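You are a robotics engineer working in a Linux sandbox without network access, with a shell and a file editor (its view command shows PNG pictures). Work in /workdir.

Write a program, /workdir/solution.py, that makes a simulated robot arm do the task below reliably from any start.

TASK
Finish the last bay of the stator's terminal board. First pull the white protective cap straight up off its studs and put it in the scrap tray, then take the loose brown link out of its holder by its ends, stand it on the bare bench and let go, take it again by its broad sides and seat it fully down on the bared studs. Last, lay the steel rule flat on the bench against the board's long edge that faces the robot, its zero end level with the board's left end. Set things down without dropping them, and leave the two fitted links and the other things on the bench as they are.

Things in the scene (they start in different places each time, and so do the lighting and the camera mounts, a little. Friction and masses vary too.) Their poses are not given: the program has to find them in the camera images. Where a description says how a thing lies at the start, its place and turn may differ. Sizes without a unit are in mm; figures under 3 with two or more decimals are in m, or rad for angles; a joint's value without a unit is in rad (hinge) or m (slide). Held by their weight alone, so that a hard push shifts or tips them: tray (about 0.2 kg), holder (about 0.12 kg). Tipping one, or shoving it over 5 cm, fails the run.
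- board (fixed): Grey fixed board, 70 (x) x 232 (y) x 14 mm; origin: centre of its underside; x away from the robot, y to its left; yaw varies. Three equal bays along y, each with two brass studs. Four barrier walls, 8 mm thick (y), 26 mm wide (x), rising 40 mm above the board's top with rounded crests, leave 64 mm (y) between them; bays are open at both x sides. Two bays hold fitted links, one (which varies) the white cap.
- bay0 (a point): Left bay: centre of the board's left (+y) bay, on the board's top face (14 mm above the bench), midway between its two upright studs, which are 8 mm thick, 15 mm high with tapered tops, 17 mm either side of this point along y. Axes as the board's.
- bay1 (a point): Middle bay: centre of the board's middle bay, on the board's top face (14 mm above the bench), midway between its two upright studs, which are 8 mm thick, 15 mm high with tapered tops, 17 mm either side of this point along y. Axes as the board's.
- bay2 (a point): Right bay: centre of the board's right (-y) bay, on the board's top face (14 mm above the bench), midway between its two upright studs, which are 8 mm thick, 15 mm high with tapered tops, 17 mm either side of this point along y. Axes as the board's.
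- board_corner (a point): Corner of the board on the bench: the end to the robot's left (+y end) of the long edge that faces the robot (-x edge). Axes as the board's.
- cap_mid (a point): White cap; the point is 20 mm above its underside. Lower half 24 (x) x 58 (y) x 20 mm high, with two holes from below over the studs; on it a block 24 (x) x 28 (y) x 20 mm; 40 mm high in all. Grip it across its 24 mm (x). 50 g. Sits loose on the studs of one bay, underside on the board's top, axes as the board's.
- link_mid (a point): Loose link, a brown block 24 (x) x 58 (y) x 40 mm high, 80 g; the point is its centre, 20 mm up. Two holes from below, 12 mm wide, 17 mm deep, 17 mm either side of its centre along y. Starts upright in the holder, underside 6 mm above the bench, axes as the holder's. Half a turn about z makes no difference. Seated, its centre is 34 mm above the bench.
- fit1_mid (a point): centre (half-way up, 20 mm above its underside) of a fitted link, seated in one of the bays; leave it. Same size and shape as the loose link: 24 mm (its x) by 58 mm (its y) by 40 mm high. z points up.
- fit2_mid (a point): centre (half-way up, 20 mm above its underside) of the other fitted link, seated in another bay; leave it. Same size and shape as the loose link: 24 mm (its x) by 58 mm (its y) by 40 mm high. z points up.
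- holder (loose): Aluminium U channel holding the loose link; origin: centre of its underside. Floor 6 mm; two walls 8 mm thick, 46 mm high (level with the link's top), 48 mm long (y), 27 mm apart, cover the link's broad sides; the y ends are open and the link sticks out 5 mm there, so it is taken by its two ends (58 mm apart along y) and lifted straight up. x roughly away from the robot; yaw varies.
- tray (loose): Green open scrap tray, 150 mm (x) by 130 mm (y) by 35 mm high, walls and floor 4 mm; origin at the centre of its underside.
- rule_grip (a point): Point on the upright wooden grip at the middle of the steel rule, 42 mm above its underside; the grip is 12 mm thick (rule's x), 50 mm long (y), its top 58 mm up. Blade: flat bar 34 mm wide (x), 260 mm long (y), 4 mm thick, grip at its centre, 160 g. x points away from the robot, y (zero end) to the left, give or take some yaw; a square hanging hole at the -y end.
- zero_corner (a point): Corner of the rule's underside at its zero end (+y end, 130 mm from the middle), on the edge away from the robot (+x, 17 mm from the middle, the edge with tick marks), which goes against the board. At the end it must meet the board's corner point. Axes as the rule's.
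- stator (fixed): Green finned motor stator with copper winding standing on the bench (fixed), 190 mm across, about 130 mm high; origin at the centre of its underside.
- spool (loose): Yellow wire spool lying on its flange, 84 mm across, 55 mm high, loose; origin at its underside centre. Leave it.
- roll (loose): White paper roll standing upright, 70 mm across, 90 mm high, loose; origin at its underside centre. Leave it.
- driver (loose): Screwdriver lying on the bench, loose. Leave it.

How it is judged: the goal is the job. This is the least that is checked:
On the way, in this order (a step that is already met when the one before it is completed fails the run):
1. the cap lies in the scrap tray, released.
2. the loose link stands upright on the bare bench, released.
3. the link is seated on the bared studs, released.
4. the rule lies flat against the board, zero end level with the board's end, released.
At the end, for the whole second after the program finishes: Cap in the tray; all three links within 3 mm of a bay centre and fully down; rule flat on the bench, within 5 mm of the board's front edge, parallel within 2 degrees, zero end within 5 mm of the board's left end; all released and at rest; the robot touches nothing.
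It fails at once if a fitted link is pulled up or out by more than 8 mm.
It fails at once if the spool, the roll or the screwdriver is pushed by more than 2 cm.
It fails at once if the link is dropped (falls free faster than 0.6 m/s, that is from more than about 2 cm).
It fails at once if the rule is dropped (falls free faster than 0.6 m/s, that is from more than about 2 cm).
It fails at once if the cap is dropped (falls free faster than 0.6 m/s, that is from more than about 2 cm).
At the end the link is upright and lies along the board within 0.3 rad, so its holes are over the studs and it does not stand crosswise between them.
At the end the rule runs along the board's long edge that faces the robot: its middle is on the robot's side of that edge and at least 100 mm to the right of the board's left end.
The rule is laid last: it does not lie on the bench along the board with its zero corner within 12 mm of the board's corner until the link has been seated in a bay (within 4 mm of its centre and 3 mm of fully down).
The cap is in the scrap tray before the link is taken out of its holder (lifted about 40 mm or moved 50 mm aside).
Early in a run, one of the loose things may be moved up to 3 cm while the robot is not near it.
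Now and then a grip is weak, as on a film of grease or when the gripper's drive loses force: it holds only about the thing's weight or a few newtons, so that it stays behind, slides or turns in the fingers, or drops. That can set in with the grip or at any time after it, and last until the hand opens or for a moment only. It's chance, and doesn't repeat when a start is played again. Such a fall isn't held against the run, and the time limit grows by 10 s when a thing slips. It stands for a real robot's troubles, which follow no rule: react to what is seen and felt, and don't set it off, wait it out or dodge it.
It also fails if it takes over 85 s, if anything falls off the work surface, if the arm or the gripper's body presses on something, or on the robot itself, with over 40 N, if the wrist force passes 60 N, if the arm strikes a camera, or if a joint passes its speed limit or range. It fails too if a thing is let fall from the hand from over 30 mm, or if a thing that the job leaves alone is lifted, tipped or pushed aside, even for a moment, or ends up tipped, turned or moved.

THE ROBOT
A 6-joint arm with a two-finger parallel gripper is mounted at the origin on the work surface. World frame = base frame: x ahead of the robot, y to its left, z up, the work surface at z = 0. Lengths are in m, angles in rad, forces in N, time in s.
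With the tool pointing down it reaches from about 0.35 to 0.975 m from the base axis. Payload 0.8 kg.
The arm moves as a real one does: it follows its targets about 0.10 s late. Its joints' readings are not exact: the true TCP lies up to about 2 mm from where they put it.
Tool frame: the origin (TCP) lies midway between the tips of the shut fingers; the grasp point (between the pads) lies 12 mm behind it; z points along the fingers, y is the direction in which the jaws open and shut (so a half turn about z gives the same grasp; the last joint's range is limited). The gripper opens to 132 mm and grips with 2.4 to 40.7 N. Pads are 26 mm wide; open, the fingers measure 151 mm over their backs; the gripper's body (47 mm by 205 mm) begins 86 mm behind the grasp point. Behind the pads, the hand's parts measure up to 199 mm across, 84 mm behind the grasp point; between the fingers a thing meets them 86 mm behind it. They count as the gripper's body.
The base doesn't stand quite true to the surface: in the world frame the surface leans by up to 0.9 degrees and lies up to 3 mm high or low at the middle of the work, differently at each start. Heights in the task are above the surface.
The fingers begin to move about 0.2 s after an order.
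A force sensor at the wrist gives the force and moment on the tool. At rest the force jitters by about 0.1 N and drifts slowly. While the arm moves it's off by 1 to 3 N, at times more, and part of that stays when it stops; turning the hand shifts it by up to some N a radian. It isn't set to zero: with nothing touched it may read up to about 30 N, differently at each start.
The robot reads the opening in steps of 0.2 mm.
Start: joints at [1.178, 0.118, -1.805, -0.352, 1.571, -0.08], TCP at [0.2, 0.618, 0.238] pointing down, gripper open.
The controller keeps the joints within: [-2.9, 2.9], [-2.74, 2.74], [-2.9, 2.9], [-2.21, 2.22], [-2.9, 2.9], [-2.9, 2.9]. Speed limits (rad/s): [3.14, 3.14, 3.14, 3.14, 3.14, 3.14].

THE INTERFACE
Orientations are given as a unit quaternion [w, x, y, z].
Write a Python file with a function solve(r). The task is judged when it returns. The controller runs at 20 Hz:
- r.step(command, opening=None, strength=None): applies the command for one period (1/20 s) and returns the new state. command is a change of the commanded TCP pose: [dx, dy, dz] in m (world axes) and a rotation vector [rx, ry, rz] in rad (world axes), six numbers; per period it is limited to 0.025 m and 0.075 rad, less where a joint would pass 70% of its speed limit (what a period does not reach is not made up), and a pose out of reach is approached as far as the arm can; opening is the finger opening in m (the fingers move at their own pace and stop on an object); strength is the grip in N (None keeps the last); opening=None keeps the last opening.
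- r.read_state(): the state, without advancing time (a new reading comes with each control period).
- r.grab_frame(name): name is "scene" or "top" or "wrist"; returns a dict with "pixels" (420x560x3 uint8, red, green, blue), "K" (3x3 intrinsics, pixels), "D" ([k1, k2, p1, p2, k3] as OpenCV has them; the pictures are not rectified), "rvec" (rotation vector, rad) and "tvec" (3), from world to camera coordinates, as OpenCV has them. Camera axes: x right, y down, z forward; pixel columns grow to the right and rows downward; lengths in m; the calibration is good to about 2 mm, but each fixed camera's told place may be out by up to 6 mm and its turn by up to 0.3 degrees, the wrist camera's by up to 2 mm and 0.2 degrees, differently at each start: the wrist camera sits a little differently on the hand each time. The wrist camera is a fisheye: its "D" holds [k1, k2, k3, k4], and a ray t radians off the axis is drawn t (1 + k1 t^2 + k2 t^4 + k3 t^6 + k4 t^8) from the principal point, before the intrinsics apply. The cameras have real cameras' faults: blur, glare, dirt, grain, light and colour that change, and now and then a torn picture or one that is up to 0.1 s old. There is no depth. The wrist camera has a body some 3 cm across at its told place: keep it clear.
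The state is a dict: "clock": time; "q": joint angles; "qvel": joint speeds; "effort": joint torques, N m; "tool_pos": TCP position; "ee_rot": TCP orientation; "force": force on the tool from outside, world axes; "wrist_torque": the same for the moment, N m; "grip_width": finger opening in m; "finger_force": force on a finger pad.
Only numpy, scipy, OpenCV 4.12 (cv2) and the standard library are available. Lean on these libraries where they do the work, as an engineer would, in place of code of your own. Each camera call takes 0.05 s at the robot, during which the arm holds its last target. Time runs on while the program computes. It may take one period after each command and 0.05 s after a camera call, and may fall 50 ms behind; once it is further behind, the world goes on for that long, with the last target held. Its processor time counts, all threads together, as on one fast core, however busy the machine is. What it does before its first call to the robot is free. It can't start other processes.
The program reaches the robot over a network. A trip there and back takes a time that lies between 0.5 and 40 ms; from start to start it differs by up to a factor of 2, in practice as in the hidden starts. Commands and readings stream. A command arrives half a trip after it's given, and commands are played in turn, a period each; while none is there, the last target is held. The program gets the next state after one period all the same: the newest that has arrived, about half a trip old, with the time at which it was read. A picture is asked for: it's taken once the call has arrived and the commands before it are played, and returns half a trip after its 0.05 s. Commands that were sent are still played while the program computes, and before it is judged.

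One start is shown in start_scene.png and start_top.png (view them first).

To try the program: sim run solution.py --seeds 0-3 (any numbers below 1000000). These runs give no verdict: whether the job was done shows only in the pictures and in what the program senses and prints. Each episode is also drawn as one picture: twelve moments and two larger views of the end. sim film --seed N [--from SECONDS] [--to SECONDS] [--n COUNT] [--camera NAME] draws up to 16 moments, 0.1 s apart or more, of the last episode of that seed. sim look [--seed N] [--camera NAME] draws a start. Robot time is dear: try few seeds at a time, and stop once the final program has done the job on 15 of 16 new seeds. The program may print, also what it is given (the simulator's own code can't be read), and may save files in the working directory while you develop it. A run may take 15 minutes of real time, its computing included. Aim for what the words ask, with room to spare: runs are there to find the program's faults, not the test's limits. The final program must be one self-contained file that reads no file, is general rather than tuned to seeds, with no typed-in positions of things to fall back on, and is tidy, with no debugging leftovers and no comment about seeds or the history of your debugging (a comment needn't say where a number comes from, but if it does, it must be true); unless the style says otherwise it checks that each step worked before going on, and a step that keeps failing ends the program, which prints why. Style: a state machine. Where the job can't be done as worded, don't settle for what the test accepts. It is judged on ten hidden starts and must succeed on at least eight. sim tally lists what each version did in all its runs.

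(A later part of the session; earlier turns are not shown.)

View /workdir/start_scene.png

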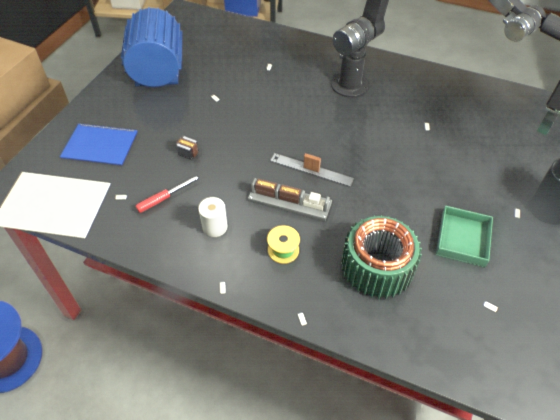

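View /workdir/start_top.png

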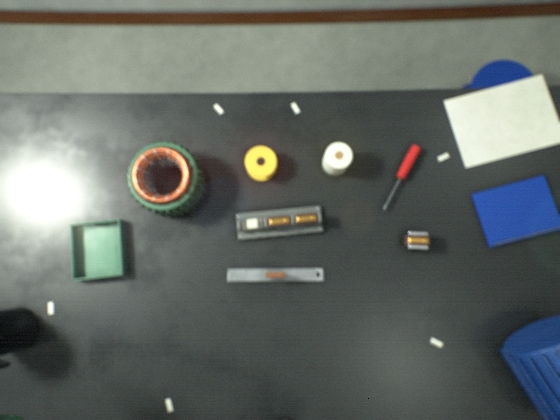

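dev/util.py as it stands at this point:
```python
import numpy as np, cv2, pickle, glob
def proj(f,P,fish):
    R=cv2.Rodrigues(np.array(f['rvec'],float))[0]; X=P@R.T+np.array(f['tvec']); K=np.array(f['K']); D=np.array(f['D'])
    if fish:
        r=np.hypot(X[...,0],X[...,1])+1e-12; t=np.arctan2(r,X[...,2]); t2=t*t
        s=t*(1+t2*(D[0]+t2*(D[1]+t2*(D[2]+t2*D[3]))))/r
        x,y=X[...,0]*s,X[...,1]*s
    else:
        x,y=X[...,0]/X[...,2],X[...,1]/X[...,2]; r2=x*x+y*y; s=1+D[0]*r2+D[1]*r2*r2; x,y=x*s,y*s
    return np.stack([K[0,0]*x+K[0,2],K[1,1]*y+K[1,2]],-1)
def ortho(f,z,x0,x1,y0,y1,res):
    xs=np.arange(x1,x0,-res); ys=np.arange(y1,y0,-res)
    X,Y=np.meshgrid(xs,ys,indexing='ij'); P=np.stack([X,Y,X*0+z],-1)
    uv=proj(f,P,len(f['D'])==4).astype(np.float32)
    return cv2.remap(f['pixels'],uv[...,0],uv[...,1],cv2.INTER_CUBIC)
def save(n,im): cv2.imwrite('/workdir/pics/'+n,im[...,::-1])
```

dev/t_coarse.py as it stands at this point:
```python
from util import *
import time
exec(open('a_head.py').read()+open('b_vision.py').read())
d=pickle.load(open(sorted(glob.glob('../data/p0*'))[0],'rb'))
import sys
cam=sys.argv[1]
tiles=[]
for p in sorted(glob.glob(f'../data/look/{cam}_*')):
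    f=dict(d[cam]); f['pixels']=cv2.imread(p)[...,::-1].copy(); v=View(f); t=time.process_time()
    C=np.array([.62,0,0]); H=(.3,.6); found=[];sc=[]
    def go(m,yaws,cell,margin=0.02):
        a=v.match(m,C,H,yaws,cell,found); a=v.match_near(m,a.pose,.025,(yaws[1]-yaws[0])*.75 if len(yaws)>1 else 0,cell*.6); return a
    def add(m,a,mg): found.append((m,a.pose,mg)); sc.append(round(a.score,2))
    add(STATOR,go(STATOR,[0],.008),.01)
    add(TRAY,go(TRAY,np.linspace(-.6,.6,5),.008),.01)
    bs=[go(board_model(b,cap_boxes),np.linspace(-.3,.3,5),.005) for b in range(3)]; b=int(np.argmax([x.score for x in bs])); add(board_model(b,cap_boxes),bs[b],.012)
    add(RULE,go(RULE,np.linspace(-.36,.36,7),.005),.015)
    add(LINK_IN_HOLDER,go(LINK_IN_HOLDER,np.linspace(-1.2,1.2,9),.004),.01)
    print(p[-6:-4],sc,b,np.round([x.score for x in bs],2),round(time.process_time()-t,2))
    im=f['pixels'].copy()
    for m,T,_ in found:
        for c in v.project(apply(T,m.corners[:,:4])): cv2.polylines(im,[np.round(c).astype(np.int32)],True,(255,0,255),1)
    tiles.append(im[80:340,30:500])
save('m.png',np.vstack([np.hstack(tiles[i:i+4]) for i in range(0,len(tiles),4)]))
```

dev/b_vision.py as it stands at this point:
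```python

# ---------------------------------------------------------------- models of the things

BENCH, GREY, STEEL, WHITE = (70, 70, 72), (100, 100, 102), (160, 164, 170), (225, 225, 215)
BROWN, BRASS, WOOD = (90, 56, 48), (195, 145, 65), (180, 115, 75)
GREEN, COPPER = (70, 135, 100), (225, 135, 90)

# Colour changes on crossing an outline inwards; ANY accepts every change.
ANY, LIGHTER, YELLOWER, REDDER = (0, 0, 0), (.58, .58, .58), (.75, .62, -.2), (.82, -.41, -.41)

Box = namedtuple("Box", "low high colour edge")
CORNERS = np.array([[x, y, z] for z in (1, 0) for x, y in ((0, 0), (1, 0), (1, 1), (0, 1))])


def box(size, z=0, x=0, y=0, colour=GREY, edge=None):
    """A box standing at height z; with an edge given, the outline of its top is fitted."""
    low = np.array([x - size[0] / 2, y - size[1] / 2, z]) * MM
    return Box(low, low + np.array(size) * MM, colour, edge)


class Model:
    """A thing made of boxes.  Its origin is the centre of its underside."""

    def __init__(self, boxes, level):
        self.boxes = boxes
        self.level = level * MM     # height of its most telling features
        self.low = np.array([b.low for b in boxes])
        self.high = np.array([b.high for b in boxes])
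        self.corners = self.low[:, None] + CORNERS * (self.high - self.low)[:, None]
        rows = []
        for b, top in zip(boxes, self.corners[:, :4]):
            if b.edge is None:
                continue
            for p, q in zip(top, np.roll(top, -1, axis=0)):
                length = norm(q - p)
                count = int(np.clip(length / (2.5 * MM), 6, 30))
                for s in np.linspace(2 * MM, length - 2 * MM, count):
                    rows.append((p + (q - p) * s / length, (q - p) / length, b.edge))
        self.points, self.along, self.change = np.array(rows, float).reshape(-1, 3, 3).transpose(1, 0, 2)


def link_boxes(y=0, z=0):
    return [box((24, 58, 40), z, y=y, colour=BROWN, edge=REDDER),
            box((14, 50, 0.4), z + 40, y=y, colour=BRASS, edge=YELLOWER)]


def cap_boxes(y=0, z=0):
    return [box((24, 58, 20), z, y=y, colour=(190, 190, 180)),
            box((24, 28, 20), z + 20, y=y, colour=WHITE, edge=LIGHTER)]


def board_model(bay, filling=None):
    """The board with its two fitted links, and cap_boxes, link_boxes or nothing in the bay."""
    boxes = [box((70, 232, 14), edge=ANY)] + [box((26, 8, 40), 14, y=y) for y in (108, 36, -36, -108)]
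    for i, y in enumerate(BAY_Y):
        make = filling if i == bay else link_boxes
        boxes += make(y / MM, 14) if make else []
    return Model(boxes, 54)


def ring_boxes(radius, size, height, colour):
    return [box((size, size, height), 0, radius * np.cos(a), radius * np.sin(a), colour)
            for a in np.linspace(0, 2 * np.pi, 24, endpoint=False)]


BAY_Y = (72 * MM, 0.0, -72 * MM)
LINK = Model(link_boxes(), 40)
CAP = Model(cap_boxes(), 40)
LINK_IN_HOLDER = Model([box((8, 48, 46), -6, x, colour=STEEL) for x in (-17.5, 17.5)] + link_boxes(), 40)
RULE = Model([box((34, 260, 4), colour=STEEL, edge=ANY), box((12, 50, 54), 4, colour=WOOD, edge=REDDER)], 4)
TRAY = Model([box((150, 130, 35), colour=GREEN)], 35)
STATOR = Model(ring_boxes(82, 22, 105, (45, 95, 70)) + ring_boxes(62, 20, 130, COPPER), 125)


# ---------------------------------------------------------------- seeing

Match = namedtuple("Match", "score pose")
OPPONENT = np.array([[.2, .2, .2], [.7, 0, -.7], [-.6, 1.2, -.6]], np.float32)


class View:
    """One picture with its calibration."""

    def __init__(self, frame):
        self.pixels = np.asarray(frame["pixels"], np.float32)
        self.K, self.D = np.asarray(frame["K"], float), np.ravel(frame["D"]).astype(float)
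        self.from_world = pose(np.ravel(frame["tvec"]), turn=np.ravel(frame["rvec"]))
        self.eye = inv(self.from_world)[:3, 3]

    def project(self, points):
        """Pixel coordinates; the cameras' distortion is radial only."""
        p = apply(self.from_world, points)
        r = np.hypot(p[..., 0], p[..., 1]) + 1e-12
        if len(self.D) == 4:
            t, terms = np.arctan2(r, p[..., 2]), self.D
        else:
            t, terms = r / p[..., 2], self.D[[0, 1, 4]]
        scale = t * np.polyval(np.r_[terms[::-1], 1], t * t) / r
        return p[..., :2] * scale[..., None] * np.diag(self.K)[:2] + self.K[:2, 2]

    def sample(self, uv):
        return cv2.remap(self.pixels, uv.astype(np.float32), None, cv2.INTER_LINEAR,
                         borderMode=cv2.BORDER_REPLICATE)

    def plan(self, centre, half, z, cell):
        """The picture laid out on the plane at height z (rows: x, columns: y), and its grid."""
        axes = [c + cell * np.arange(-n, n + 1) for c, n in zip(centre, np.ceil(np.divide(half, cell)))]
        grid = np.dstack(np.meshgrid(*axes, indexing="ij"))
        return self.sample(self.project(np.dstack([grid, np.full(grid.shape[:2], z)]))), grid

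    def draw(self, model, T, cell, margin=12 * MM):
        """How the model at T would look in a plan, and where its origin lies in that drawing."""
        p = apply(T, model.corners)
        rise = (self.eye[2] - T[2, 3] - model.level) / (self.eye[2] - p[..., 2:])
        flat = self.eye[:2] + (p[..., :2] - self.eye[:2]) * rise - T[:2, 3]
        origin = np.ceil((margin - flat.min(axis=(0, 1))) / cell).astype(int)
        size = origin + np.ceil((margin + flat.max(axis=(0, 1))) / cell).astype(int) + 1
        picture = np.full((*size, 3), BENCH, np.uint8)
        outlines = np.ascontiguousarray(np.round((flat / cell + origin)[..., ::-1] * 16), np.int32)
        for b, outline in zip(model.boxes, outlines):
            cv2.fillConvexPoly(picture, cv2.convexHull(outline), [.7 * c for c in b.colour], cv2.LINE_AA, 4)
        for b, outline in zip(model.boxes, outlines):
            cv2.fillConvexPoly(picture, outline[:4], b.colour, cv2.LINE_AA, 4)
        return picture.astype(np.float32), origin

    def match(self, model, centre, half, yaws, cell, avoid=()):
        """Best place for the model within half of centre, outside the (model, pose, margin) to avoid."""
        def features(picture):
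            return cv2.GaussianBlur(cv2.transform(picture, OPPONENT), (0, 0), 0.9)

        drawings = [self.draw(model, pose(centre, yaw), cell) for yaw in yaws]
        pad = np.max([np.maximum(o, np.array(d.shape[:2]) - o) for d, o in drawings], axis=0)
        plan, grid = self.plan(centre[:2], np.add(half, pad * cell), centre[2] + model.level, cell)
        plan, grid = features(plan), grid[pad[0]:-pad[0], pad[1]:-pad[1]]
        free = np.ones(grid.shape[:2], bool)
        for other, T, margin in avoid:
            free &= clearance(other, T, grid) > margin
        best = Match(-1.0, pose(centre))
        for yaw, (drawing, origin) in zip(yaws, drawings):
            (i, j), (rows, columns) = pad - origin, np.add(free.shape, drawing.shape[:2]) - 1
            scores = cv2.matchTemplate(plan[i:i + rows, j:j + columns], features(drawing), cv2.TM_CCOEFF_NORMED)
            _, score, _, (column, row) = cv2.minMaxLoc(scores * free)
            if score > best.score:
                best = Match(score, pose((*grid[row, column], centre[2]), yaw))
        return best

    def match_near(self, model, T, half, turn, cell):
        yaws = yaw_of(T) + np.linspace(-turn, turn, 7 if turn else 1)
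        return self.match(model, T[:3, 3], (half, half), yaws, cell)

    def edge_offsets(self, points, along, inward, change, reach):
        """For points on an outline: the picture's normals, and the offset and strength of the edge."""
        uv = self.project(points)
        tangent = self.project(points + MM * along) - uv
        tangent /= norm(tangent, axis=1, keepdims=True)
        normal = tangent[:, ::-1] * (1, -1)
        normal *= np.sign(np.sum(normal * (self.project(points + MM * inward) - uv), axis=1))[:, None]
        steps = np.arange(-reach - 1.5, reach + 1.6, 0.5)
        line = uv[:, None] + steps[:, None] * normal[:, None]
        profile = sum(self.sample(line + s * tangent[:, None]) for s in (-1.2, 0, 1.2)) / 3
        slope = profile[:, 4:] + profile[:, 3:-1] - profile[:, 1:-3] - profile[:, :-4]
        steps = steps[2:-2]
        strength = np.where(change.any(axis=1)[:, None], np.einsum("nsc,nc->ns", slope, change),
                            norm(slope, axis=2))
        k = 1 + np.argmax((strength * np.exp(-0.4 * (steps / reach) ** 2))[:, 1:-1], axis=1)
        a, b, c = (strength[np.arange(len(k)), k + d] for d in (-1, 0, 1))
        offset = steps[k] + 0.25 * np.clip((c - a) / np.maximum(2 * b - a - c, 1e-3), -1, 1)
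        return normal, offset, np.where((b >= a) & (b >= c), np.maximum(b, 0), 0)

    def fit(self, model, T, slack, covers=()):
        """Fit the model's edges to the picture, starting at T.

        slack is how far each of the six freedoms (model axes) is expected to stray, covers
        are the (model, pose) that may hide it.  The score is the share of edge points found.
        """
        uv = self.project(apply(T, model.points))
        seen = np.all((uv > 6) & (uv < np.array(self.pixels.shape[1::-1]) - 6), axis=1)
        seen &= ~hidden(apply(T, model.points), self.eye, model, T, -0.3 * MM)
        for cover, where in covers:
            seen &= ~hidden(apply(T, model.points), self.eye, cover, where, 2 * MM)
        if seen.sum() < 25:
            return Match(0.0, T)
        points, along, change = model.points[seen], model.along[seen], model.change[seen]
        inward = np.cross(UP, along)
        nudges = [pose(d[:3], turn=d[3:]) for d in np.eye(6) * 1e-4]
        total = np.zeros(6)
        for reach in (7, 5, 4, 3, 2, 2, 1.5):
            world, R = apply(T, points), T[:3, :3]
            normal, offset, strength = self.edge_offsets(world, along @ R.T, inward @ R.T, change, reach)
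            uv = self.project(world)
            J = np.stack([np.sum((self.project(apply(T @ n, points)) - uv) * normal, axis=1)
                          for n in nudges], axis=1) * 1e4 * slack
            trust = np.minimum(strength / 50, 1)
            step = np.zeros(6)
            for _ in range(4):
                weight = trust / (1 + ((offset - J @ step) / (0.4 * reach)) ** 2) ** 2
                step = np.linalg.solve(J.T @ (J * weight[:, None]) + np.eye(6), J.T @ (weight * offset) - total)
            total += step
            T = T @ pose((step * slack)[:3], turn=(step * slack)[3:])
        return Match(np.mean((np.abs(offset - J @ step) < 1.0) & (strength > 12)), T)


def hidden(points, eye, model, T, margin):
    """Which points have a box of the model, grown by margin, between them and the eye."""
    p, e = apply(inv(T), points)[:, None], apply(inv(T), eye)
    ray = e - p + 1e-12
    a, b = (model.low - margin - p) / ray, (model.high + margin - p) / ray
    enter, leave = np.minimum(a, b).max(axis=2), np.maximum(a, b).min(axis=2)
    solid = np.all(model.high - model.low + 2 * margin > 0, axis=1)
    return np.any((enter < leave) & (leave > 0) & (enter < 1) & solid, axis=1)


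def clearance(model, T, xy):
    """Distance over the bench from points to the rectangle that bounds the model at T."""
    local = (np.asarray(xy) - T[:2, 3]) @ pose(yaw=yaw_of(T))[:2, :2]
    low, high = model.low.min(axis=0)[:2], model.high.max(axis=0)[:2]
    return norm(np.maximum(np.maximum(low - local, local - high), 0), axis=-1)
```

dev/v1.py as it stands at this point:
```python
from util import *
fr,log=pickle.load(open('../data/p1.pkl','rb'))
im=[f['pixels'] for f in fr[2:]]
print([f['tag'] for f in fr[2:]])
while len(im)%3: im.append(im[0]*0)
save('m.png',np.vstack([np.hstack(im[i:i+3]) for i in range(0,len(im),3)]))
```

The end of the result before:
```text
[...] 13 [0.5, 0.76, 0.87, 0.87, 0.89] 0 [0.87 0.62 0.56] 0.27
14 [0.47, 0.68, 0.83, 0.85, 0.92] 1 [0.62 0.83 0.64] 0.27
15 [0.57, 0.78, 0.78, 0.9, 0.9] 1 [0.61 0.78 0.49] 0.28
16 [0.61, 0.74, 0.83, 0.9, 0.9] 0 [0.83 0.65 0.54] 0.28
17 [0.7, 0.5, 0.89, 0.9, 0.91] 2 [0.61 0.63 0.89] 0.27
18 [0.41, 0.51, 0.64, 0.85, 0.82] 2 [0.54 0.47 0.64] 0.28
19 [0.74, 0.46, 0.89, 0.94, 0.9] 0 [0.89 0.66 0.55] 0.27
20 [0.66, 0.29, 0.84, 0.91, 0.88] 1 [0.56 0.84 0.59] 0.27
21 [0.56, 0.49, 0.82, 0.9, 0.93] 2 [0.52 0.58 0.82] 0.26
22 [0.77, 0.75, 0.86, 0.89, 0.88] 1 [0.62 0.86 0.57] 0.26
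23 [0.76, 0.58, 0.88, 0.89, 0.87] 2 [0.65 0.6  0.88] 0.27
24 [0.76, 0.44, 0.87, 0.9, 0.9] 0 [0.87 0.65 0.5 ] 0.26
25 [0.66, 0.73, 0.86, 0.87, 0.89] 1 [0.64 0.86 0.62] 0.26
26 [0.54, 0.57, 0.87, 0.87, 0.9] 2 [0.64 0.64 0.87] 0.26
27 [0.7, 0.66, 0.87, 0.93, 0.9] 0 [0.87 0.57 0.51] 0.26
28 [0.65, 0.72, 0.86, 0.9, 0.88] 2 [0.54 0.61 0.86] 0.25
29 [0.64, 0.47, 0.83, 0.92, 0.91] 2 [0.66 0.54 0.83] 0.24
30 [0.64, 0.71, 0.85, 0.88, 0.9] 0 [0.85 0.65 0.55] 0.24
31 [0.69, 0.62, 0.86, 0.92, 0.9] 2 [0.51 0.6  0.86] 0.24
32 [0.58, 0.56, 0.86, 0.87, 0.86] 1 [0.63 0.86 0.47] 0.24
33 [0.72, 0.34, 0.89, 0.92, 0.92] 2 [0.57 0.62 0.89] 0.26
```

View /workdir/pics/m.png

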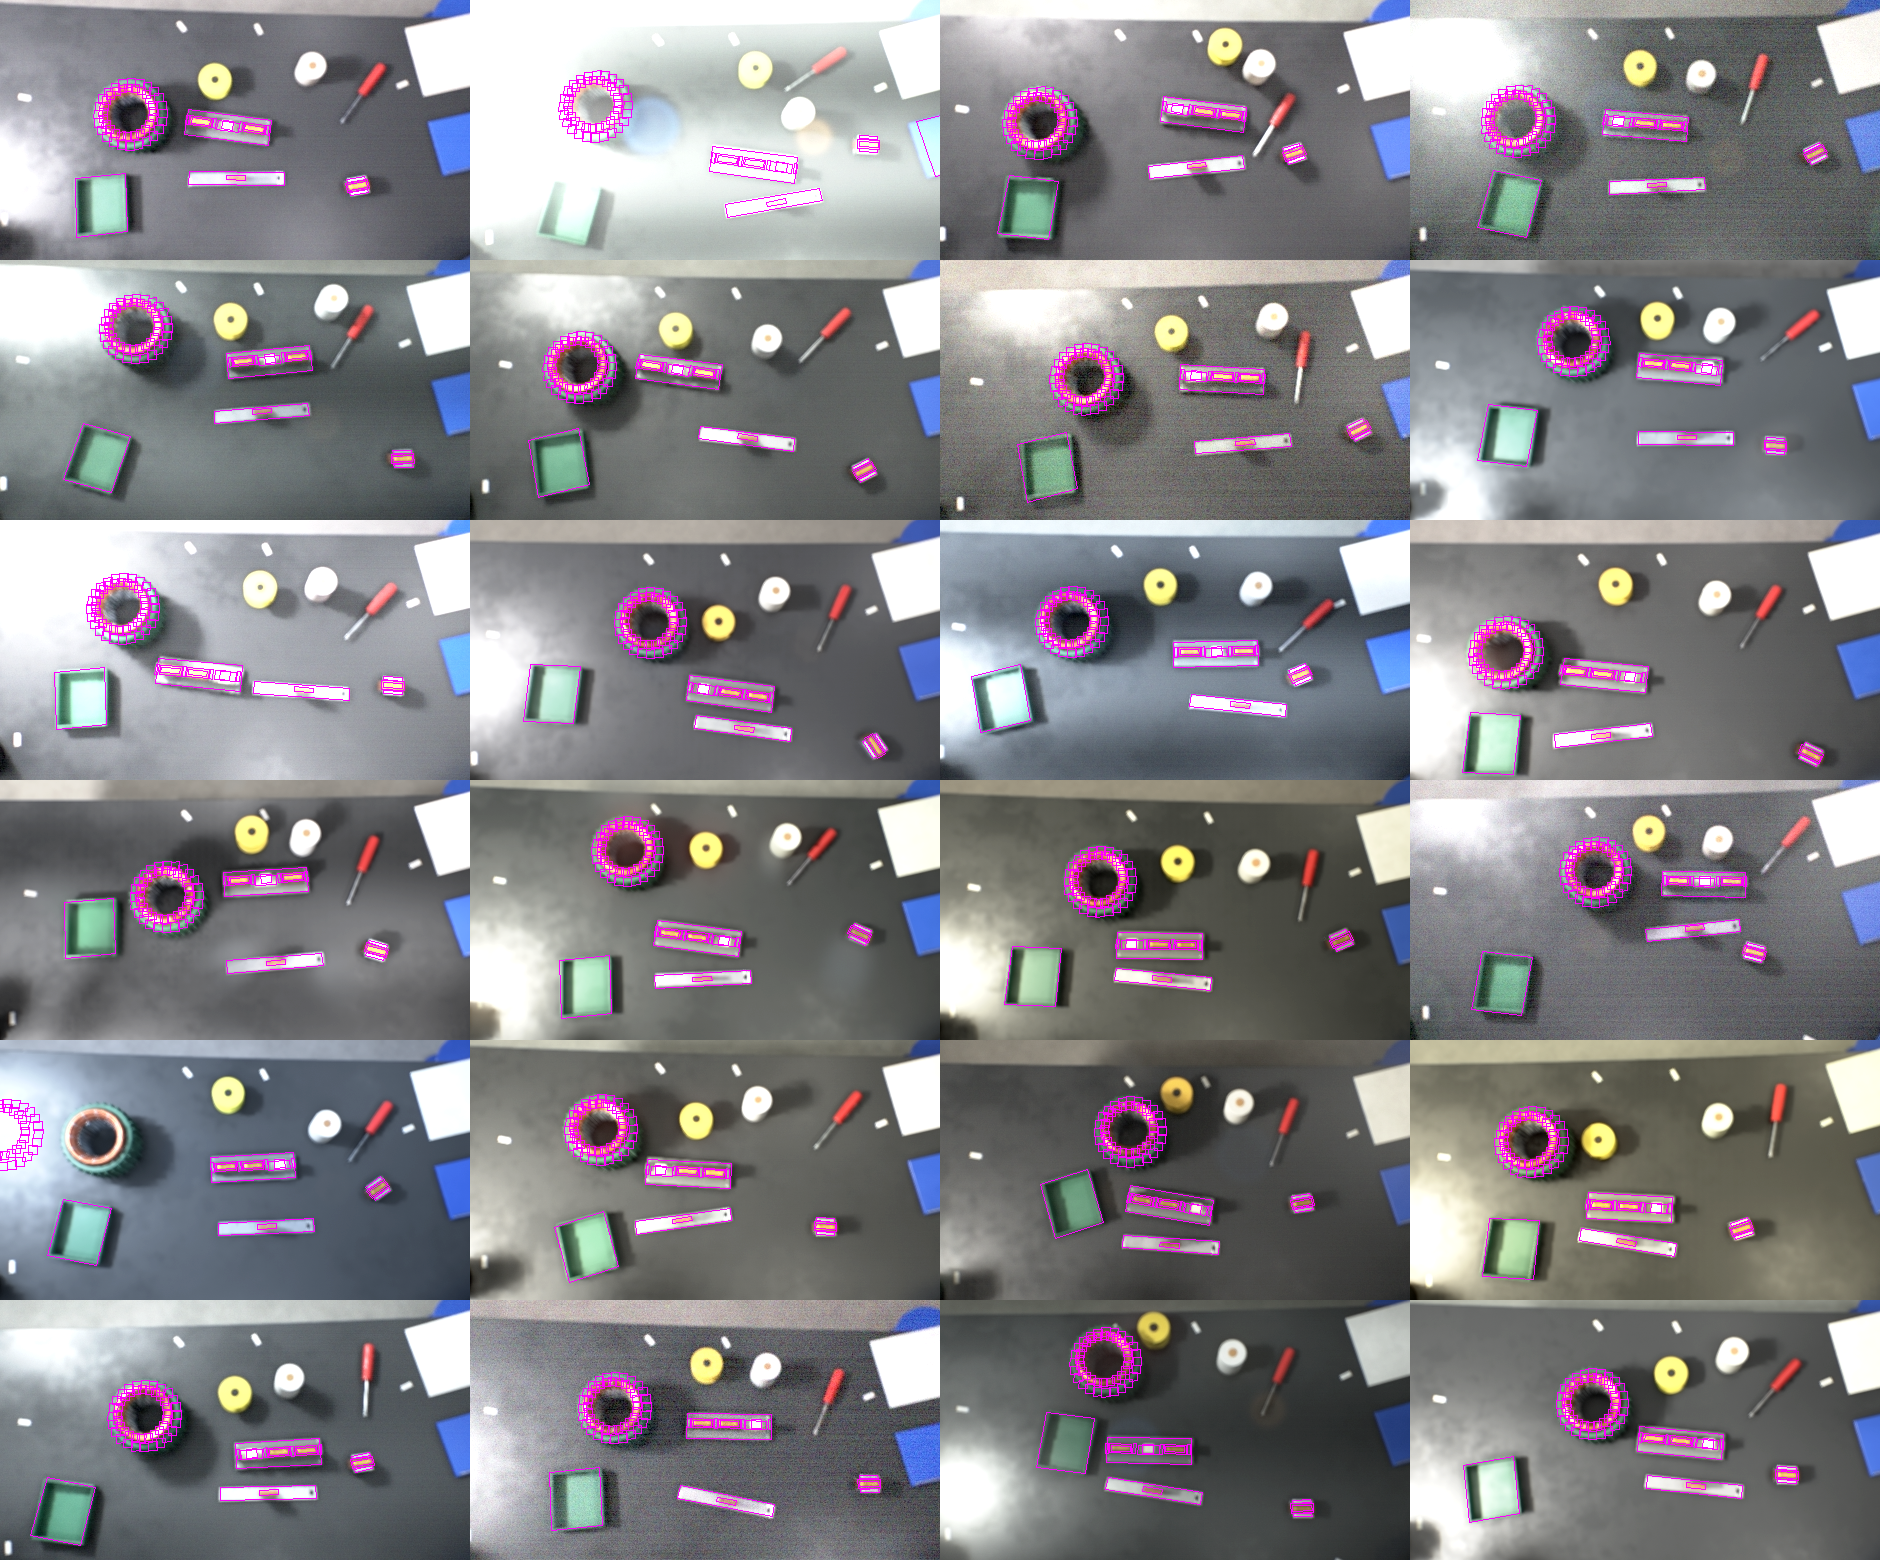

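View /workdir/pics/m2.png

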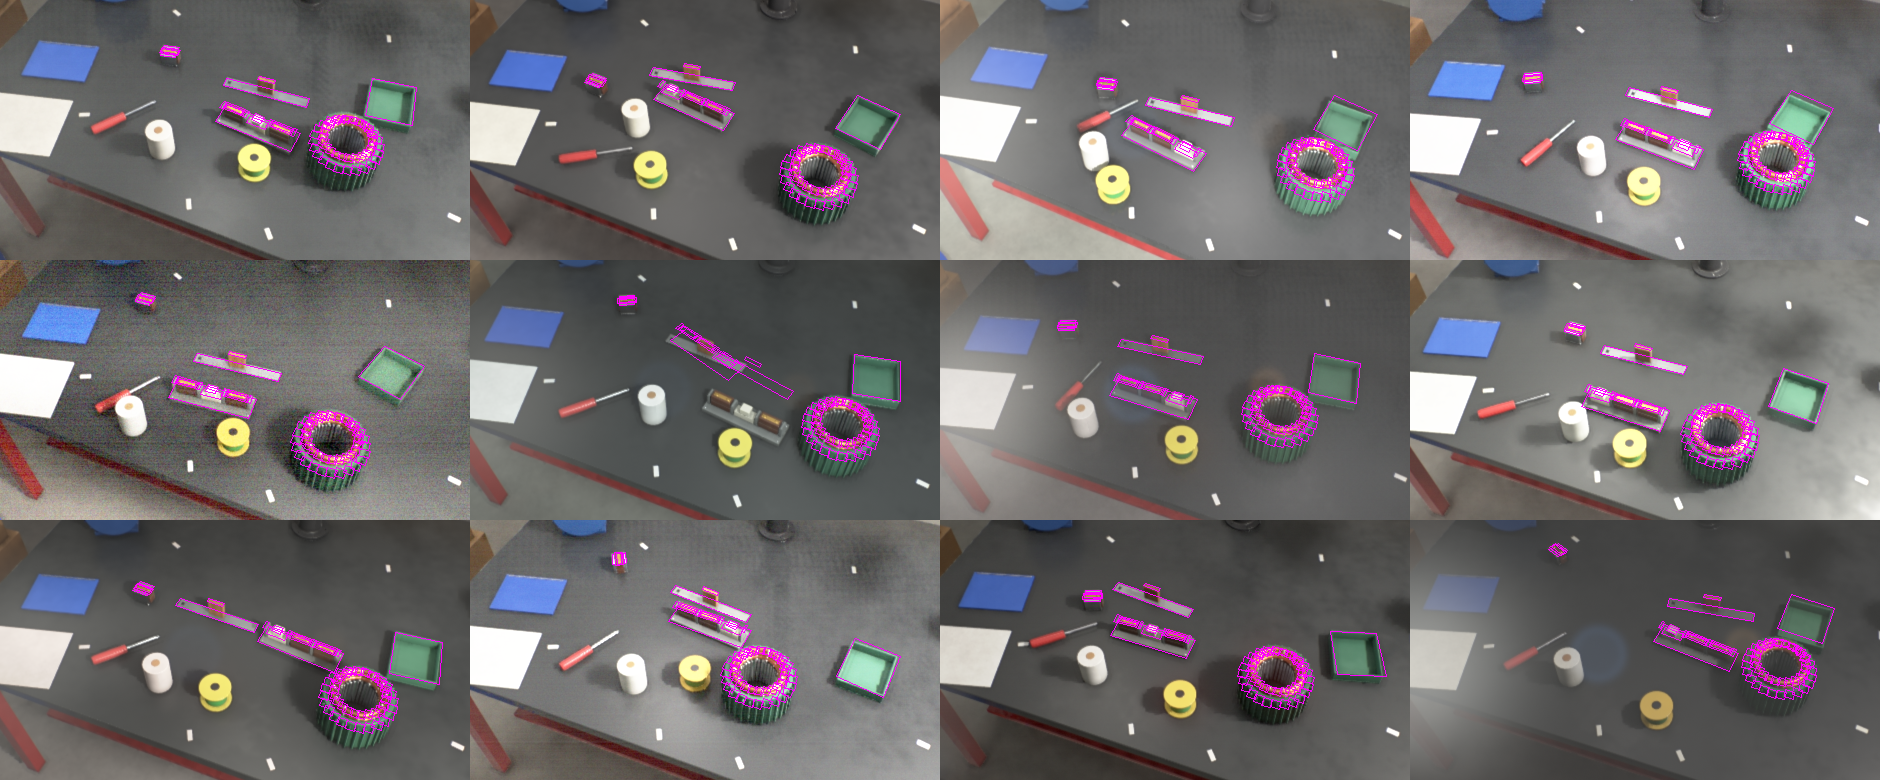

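```bash
cd /workdir/dev; python3 - <<'E'
s=open('b_vision.py').read()
s=s.replace('''    def __init__(self, boxes, level):
        self.boxes = boxes
''','''    def __init__(self, boxes, level, brightness=1.0):
        self.boxes = boxes
        self.channels = np.float32(OPPONENT * [[brightness], [1], [1]])
''')
s=s.replace('''OPPONENT = np.array([[.2, .2, .2], [.7, 0, -.7], [-.6, 1.2, -.6]], np.float32)
''','')
s=s.replace('''
Box = namedtuple''','''OPPONENT = np.array([[.2, .2, .2], [.7, 0, -.7], [-.6, 1.2, -.6]])   # brightness, warmth, greenness

Box = namedtuple''')
s=s.replace('cv2.transform(picture, OPPONENT)','cv2.transform(picture, model.channels)')
s=s.replace('colour=GREEN)], 35)','colour=GREEN)], 35, brightness=0.1)').replace('COPPER), 125)','COPPER), 125, brightness=0.2)')
open('b_vision.py','w').write(s)
E
python3 t_coarse.py top | cut -c1-45
cat > t_fit.py <<'E'
from util import *
import time
exec(open('a_head.py').read()+open('b_vision.py').read())
np.set_printoptions(precision=2,suppress=True,linewidth=200)
fr,log=pickle.load(open('../data/p1.pkl','rb'))
F={f['tag']:f for f in fr if f['name']=='wrist'}
def tool(s):
    q=s['ee_rot']; return pose(s['tool_pos'],turn=Rotation.from_quat([q[1],q[2],q[3],q[0]]).as_rotvec())
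for t,f in F.items():
    C=inv(tool(f['state']))@inv(View(f).from_world); print(t,C[:3,3]*1e3,np.degrees(Rotation.from_matrix(C[:3,:3]).as_rotvec()))
tiles=[]
def run(tag,m,T):
    v=View(F[tag]); t=time.process_time()
    a=v.match_near(m,T,.035,.15,.002); b=v.fit(m,a.pose,np.array([.004,.004,.006,.008,.008,.05])); b=v.fit(m,b.pose,np.array([.004,.004,.006,.008,.008,.05]))
    print(tag,round(a.score,2),round(b.score,2),b.pose[:3,3]*1e3,np.degrees(Rotation.from_matrix(b.pose[:3,:3]).as_rotvec()),round(time.process_time()-t,3))
    uv=v.project(apply(b.pose,m.points)); c=uv.mean(0); S=3
    im=cv2.resize(F[tag]['pixels'],None,fx=S,fy=S,interpolation=cv2.INTER_CUBIC)
    for p in uv: cv2.circle(im,tuple(np.round(((p+.5)*S-.5)*16).astype(int)),14,(0,255,0),-1,cv2.LINE_AA,4)
    tiles.append(cv2.getRectSubPix(im,(600,600),tuple(c*S)))
B=board_model(0,cap_boxes)
for t in ['a','b','c','d','d50','e']: run(t,B,pose((.52,.14,0),.1))
for t in 'bfg': run(t,RULE,pose((.44,-.13,0),.1))
for t in 'bgh': run(t,LINK_IN_HOLDER,pose((.52,-.355,0.006),.1))
save('m.png',np.vstack([np.hstack(tiles[i:i+3]) for i in range(3,12,3)]))
E
python3 t_fit.py
```

View /workdir/pics/m.png

```text
10 [0.83, 0.91, 0.83, 0.91, 0.89] 1 [0.59 0.8
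11 [0.6, 0.56, 0.55, 0.69, 0.71] 2 [0.51 0.41
12 [0.83, 0.92, 0.81, 0.91, 0.88] 0 [0.81 0.6
13 [0.8, 0.9, 0.87, 0.87, 0.89] 0 [0.87 0.62 
14 [0.8, 0.9, 0.83, 0.85, 0.92] 1 [0.62 0.83 
15 [0.83, 0.92, 0.78, 0.9, 0.9] 1 [0.61 0.78 
16 [0.84, 0.9, 0.83, 0.9, 0.9] 0 [0.83 0.65 0
17 [0.87, 0.9, 0.89, 0.9, 0.91] 2 [0.61 0.63 
18 [0.71, 0.83, 0.64, 0.85, 0.82] 2 [0.54 0.4
19 [0.88, 0.89, 0.89, 0.94, 0.9] 0 [0.89 0.66
20 [0.86, 0.66, 0.84, 0.91, 0.88] 1 [0.56 0.8
21 [0.83, 0.92, 0.82, 0.9, 0.93] 2 [0.52 0.58
22 [0.88, 0.9, 0.86, 0.89, 0.88] 1 [0.62 0.86
23 [0.88, 0.9, 0.88, 0.89, 0.87] 2 [0.65 0.6 
24 [0.88, 0.86, 0.87, 0.9, 0.9] 0 [0.87 0.65 
25 [0.79, 0.9, 0.86, 0.87, 0.89] 1 [0.64 0.86
26 [0.83, 0.88, 0.87, 0.87, 0.9] 2 [0.64 0.64
27 [0.83, 0.92, 0.87, 0.93, 0.9] 0 [0.87 0.57
28 [0.72, 0.91, 0.86, 0.9, 0.88] 2 [0.54 0.61
29 [0.81, 0.85, 0.83, 0.92, 0.91] 2 [0.66 0.5
30 [0.87, 0.91, 0.85, 0.88, 0.9] 0 [0.85 0.65
31 [0.86, 0.87, 0.86, 0.92, 0.9] 2 [0.51 0.6 
32 [0.64, 0.88, 0.86, 0.87, 0.86] 1 [0.63 0.8
33 [0.88, 0.85, 0.89, 0.92, 0.92] 2 [0.57 0.6
a [  71.75   -3.09 -165.6 ] [-11.38 -12.13  89.34]
b [  72.03   -1.68 -165.88] [-11.68 -11.59  89.5 ]
c [  72.04   -2.54 -165.86] [-11.66 -11.61  89.4 ]
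d [  72.09   -2.12 -165.67] [-11.64 -11.63  89.44]
d50 [  72.11   -2.03 -165.82] [-11.65 -11.61  89.46]
d24 [  72.09   -2.04 -165.77] [-11.65 -11.62  89.46]
d0 [  72.1    -2.03 -165.79] [-11.65 -11.62  89.46]
e [  72.09   -2.09 -165.79] [-11.64 -11.62  89.46]
f [  72.34   -1.95 -165.85] [-11.64 -11.63  89.49]
g [  72.11   -2.14 -165.68] [-11.68 -11.62  89.43]
h [  72.14   -2.43 -165.69] [-11.66 -11.63  89.44]
a 0.83 0.79 [521.32 132.66  -0.84] [0.1  0.37 7.29] 0.142
b 0.84 0.64 [523.7  132.42  -0.31] [-0.14  0.2   7.26] 0.034
c 0.85 0.6 [522.54 132.87  -0.84] [ 0.17 -0.08  7.22] 0.032
d 0.85 0.7 [523.2  130.12  -0.55] [0.1  0.37 7.37] 0.033
d50 0.84 0.71 [523.18 130.13  -0.57] [0.15 0.37 7.36] 0.033
e 0.84 0.66 [525.3  134.    -0.84] [0.07 0.06 7.31] 0.033
b 0.89 0.78 [ 443.41 -137.58   -1.06] [-0.21  0.44  5.9 ] 0.025
f 0.89 0.84 [ 446.78 -136.48    0.72] [-0.11  0.25  5.93] 0.025
g 0.88 0.77 [ 443.84 -137.43    0.32] [-0.14  0.55  5.93] 0.025
b 0.88 0.49 [ 527.48 -361.65    6.17] [ 0.   -0.01  4.18] 0.019
g 0.87 0.54 [ 528.81 -363.01    5.46] [0.03 0.04 1.89] 0.019
h 0.9 0.53 [ 528.09 -361.8     2.79] [ 0.01 -0.07  2.56] 0.018
```

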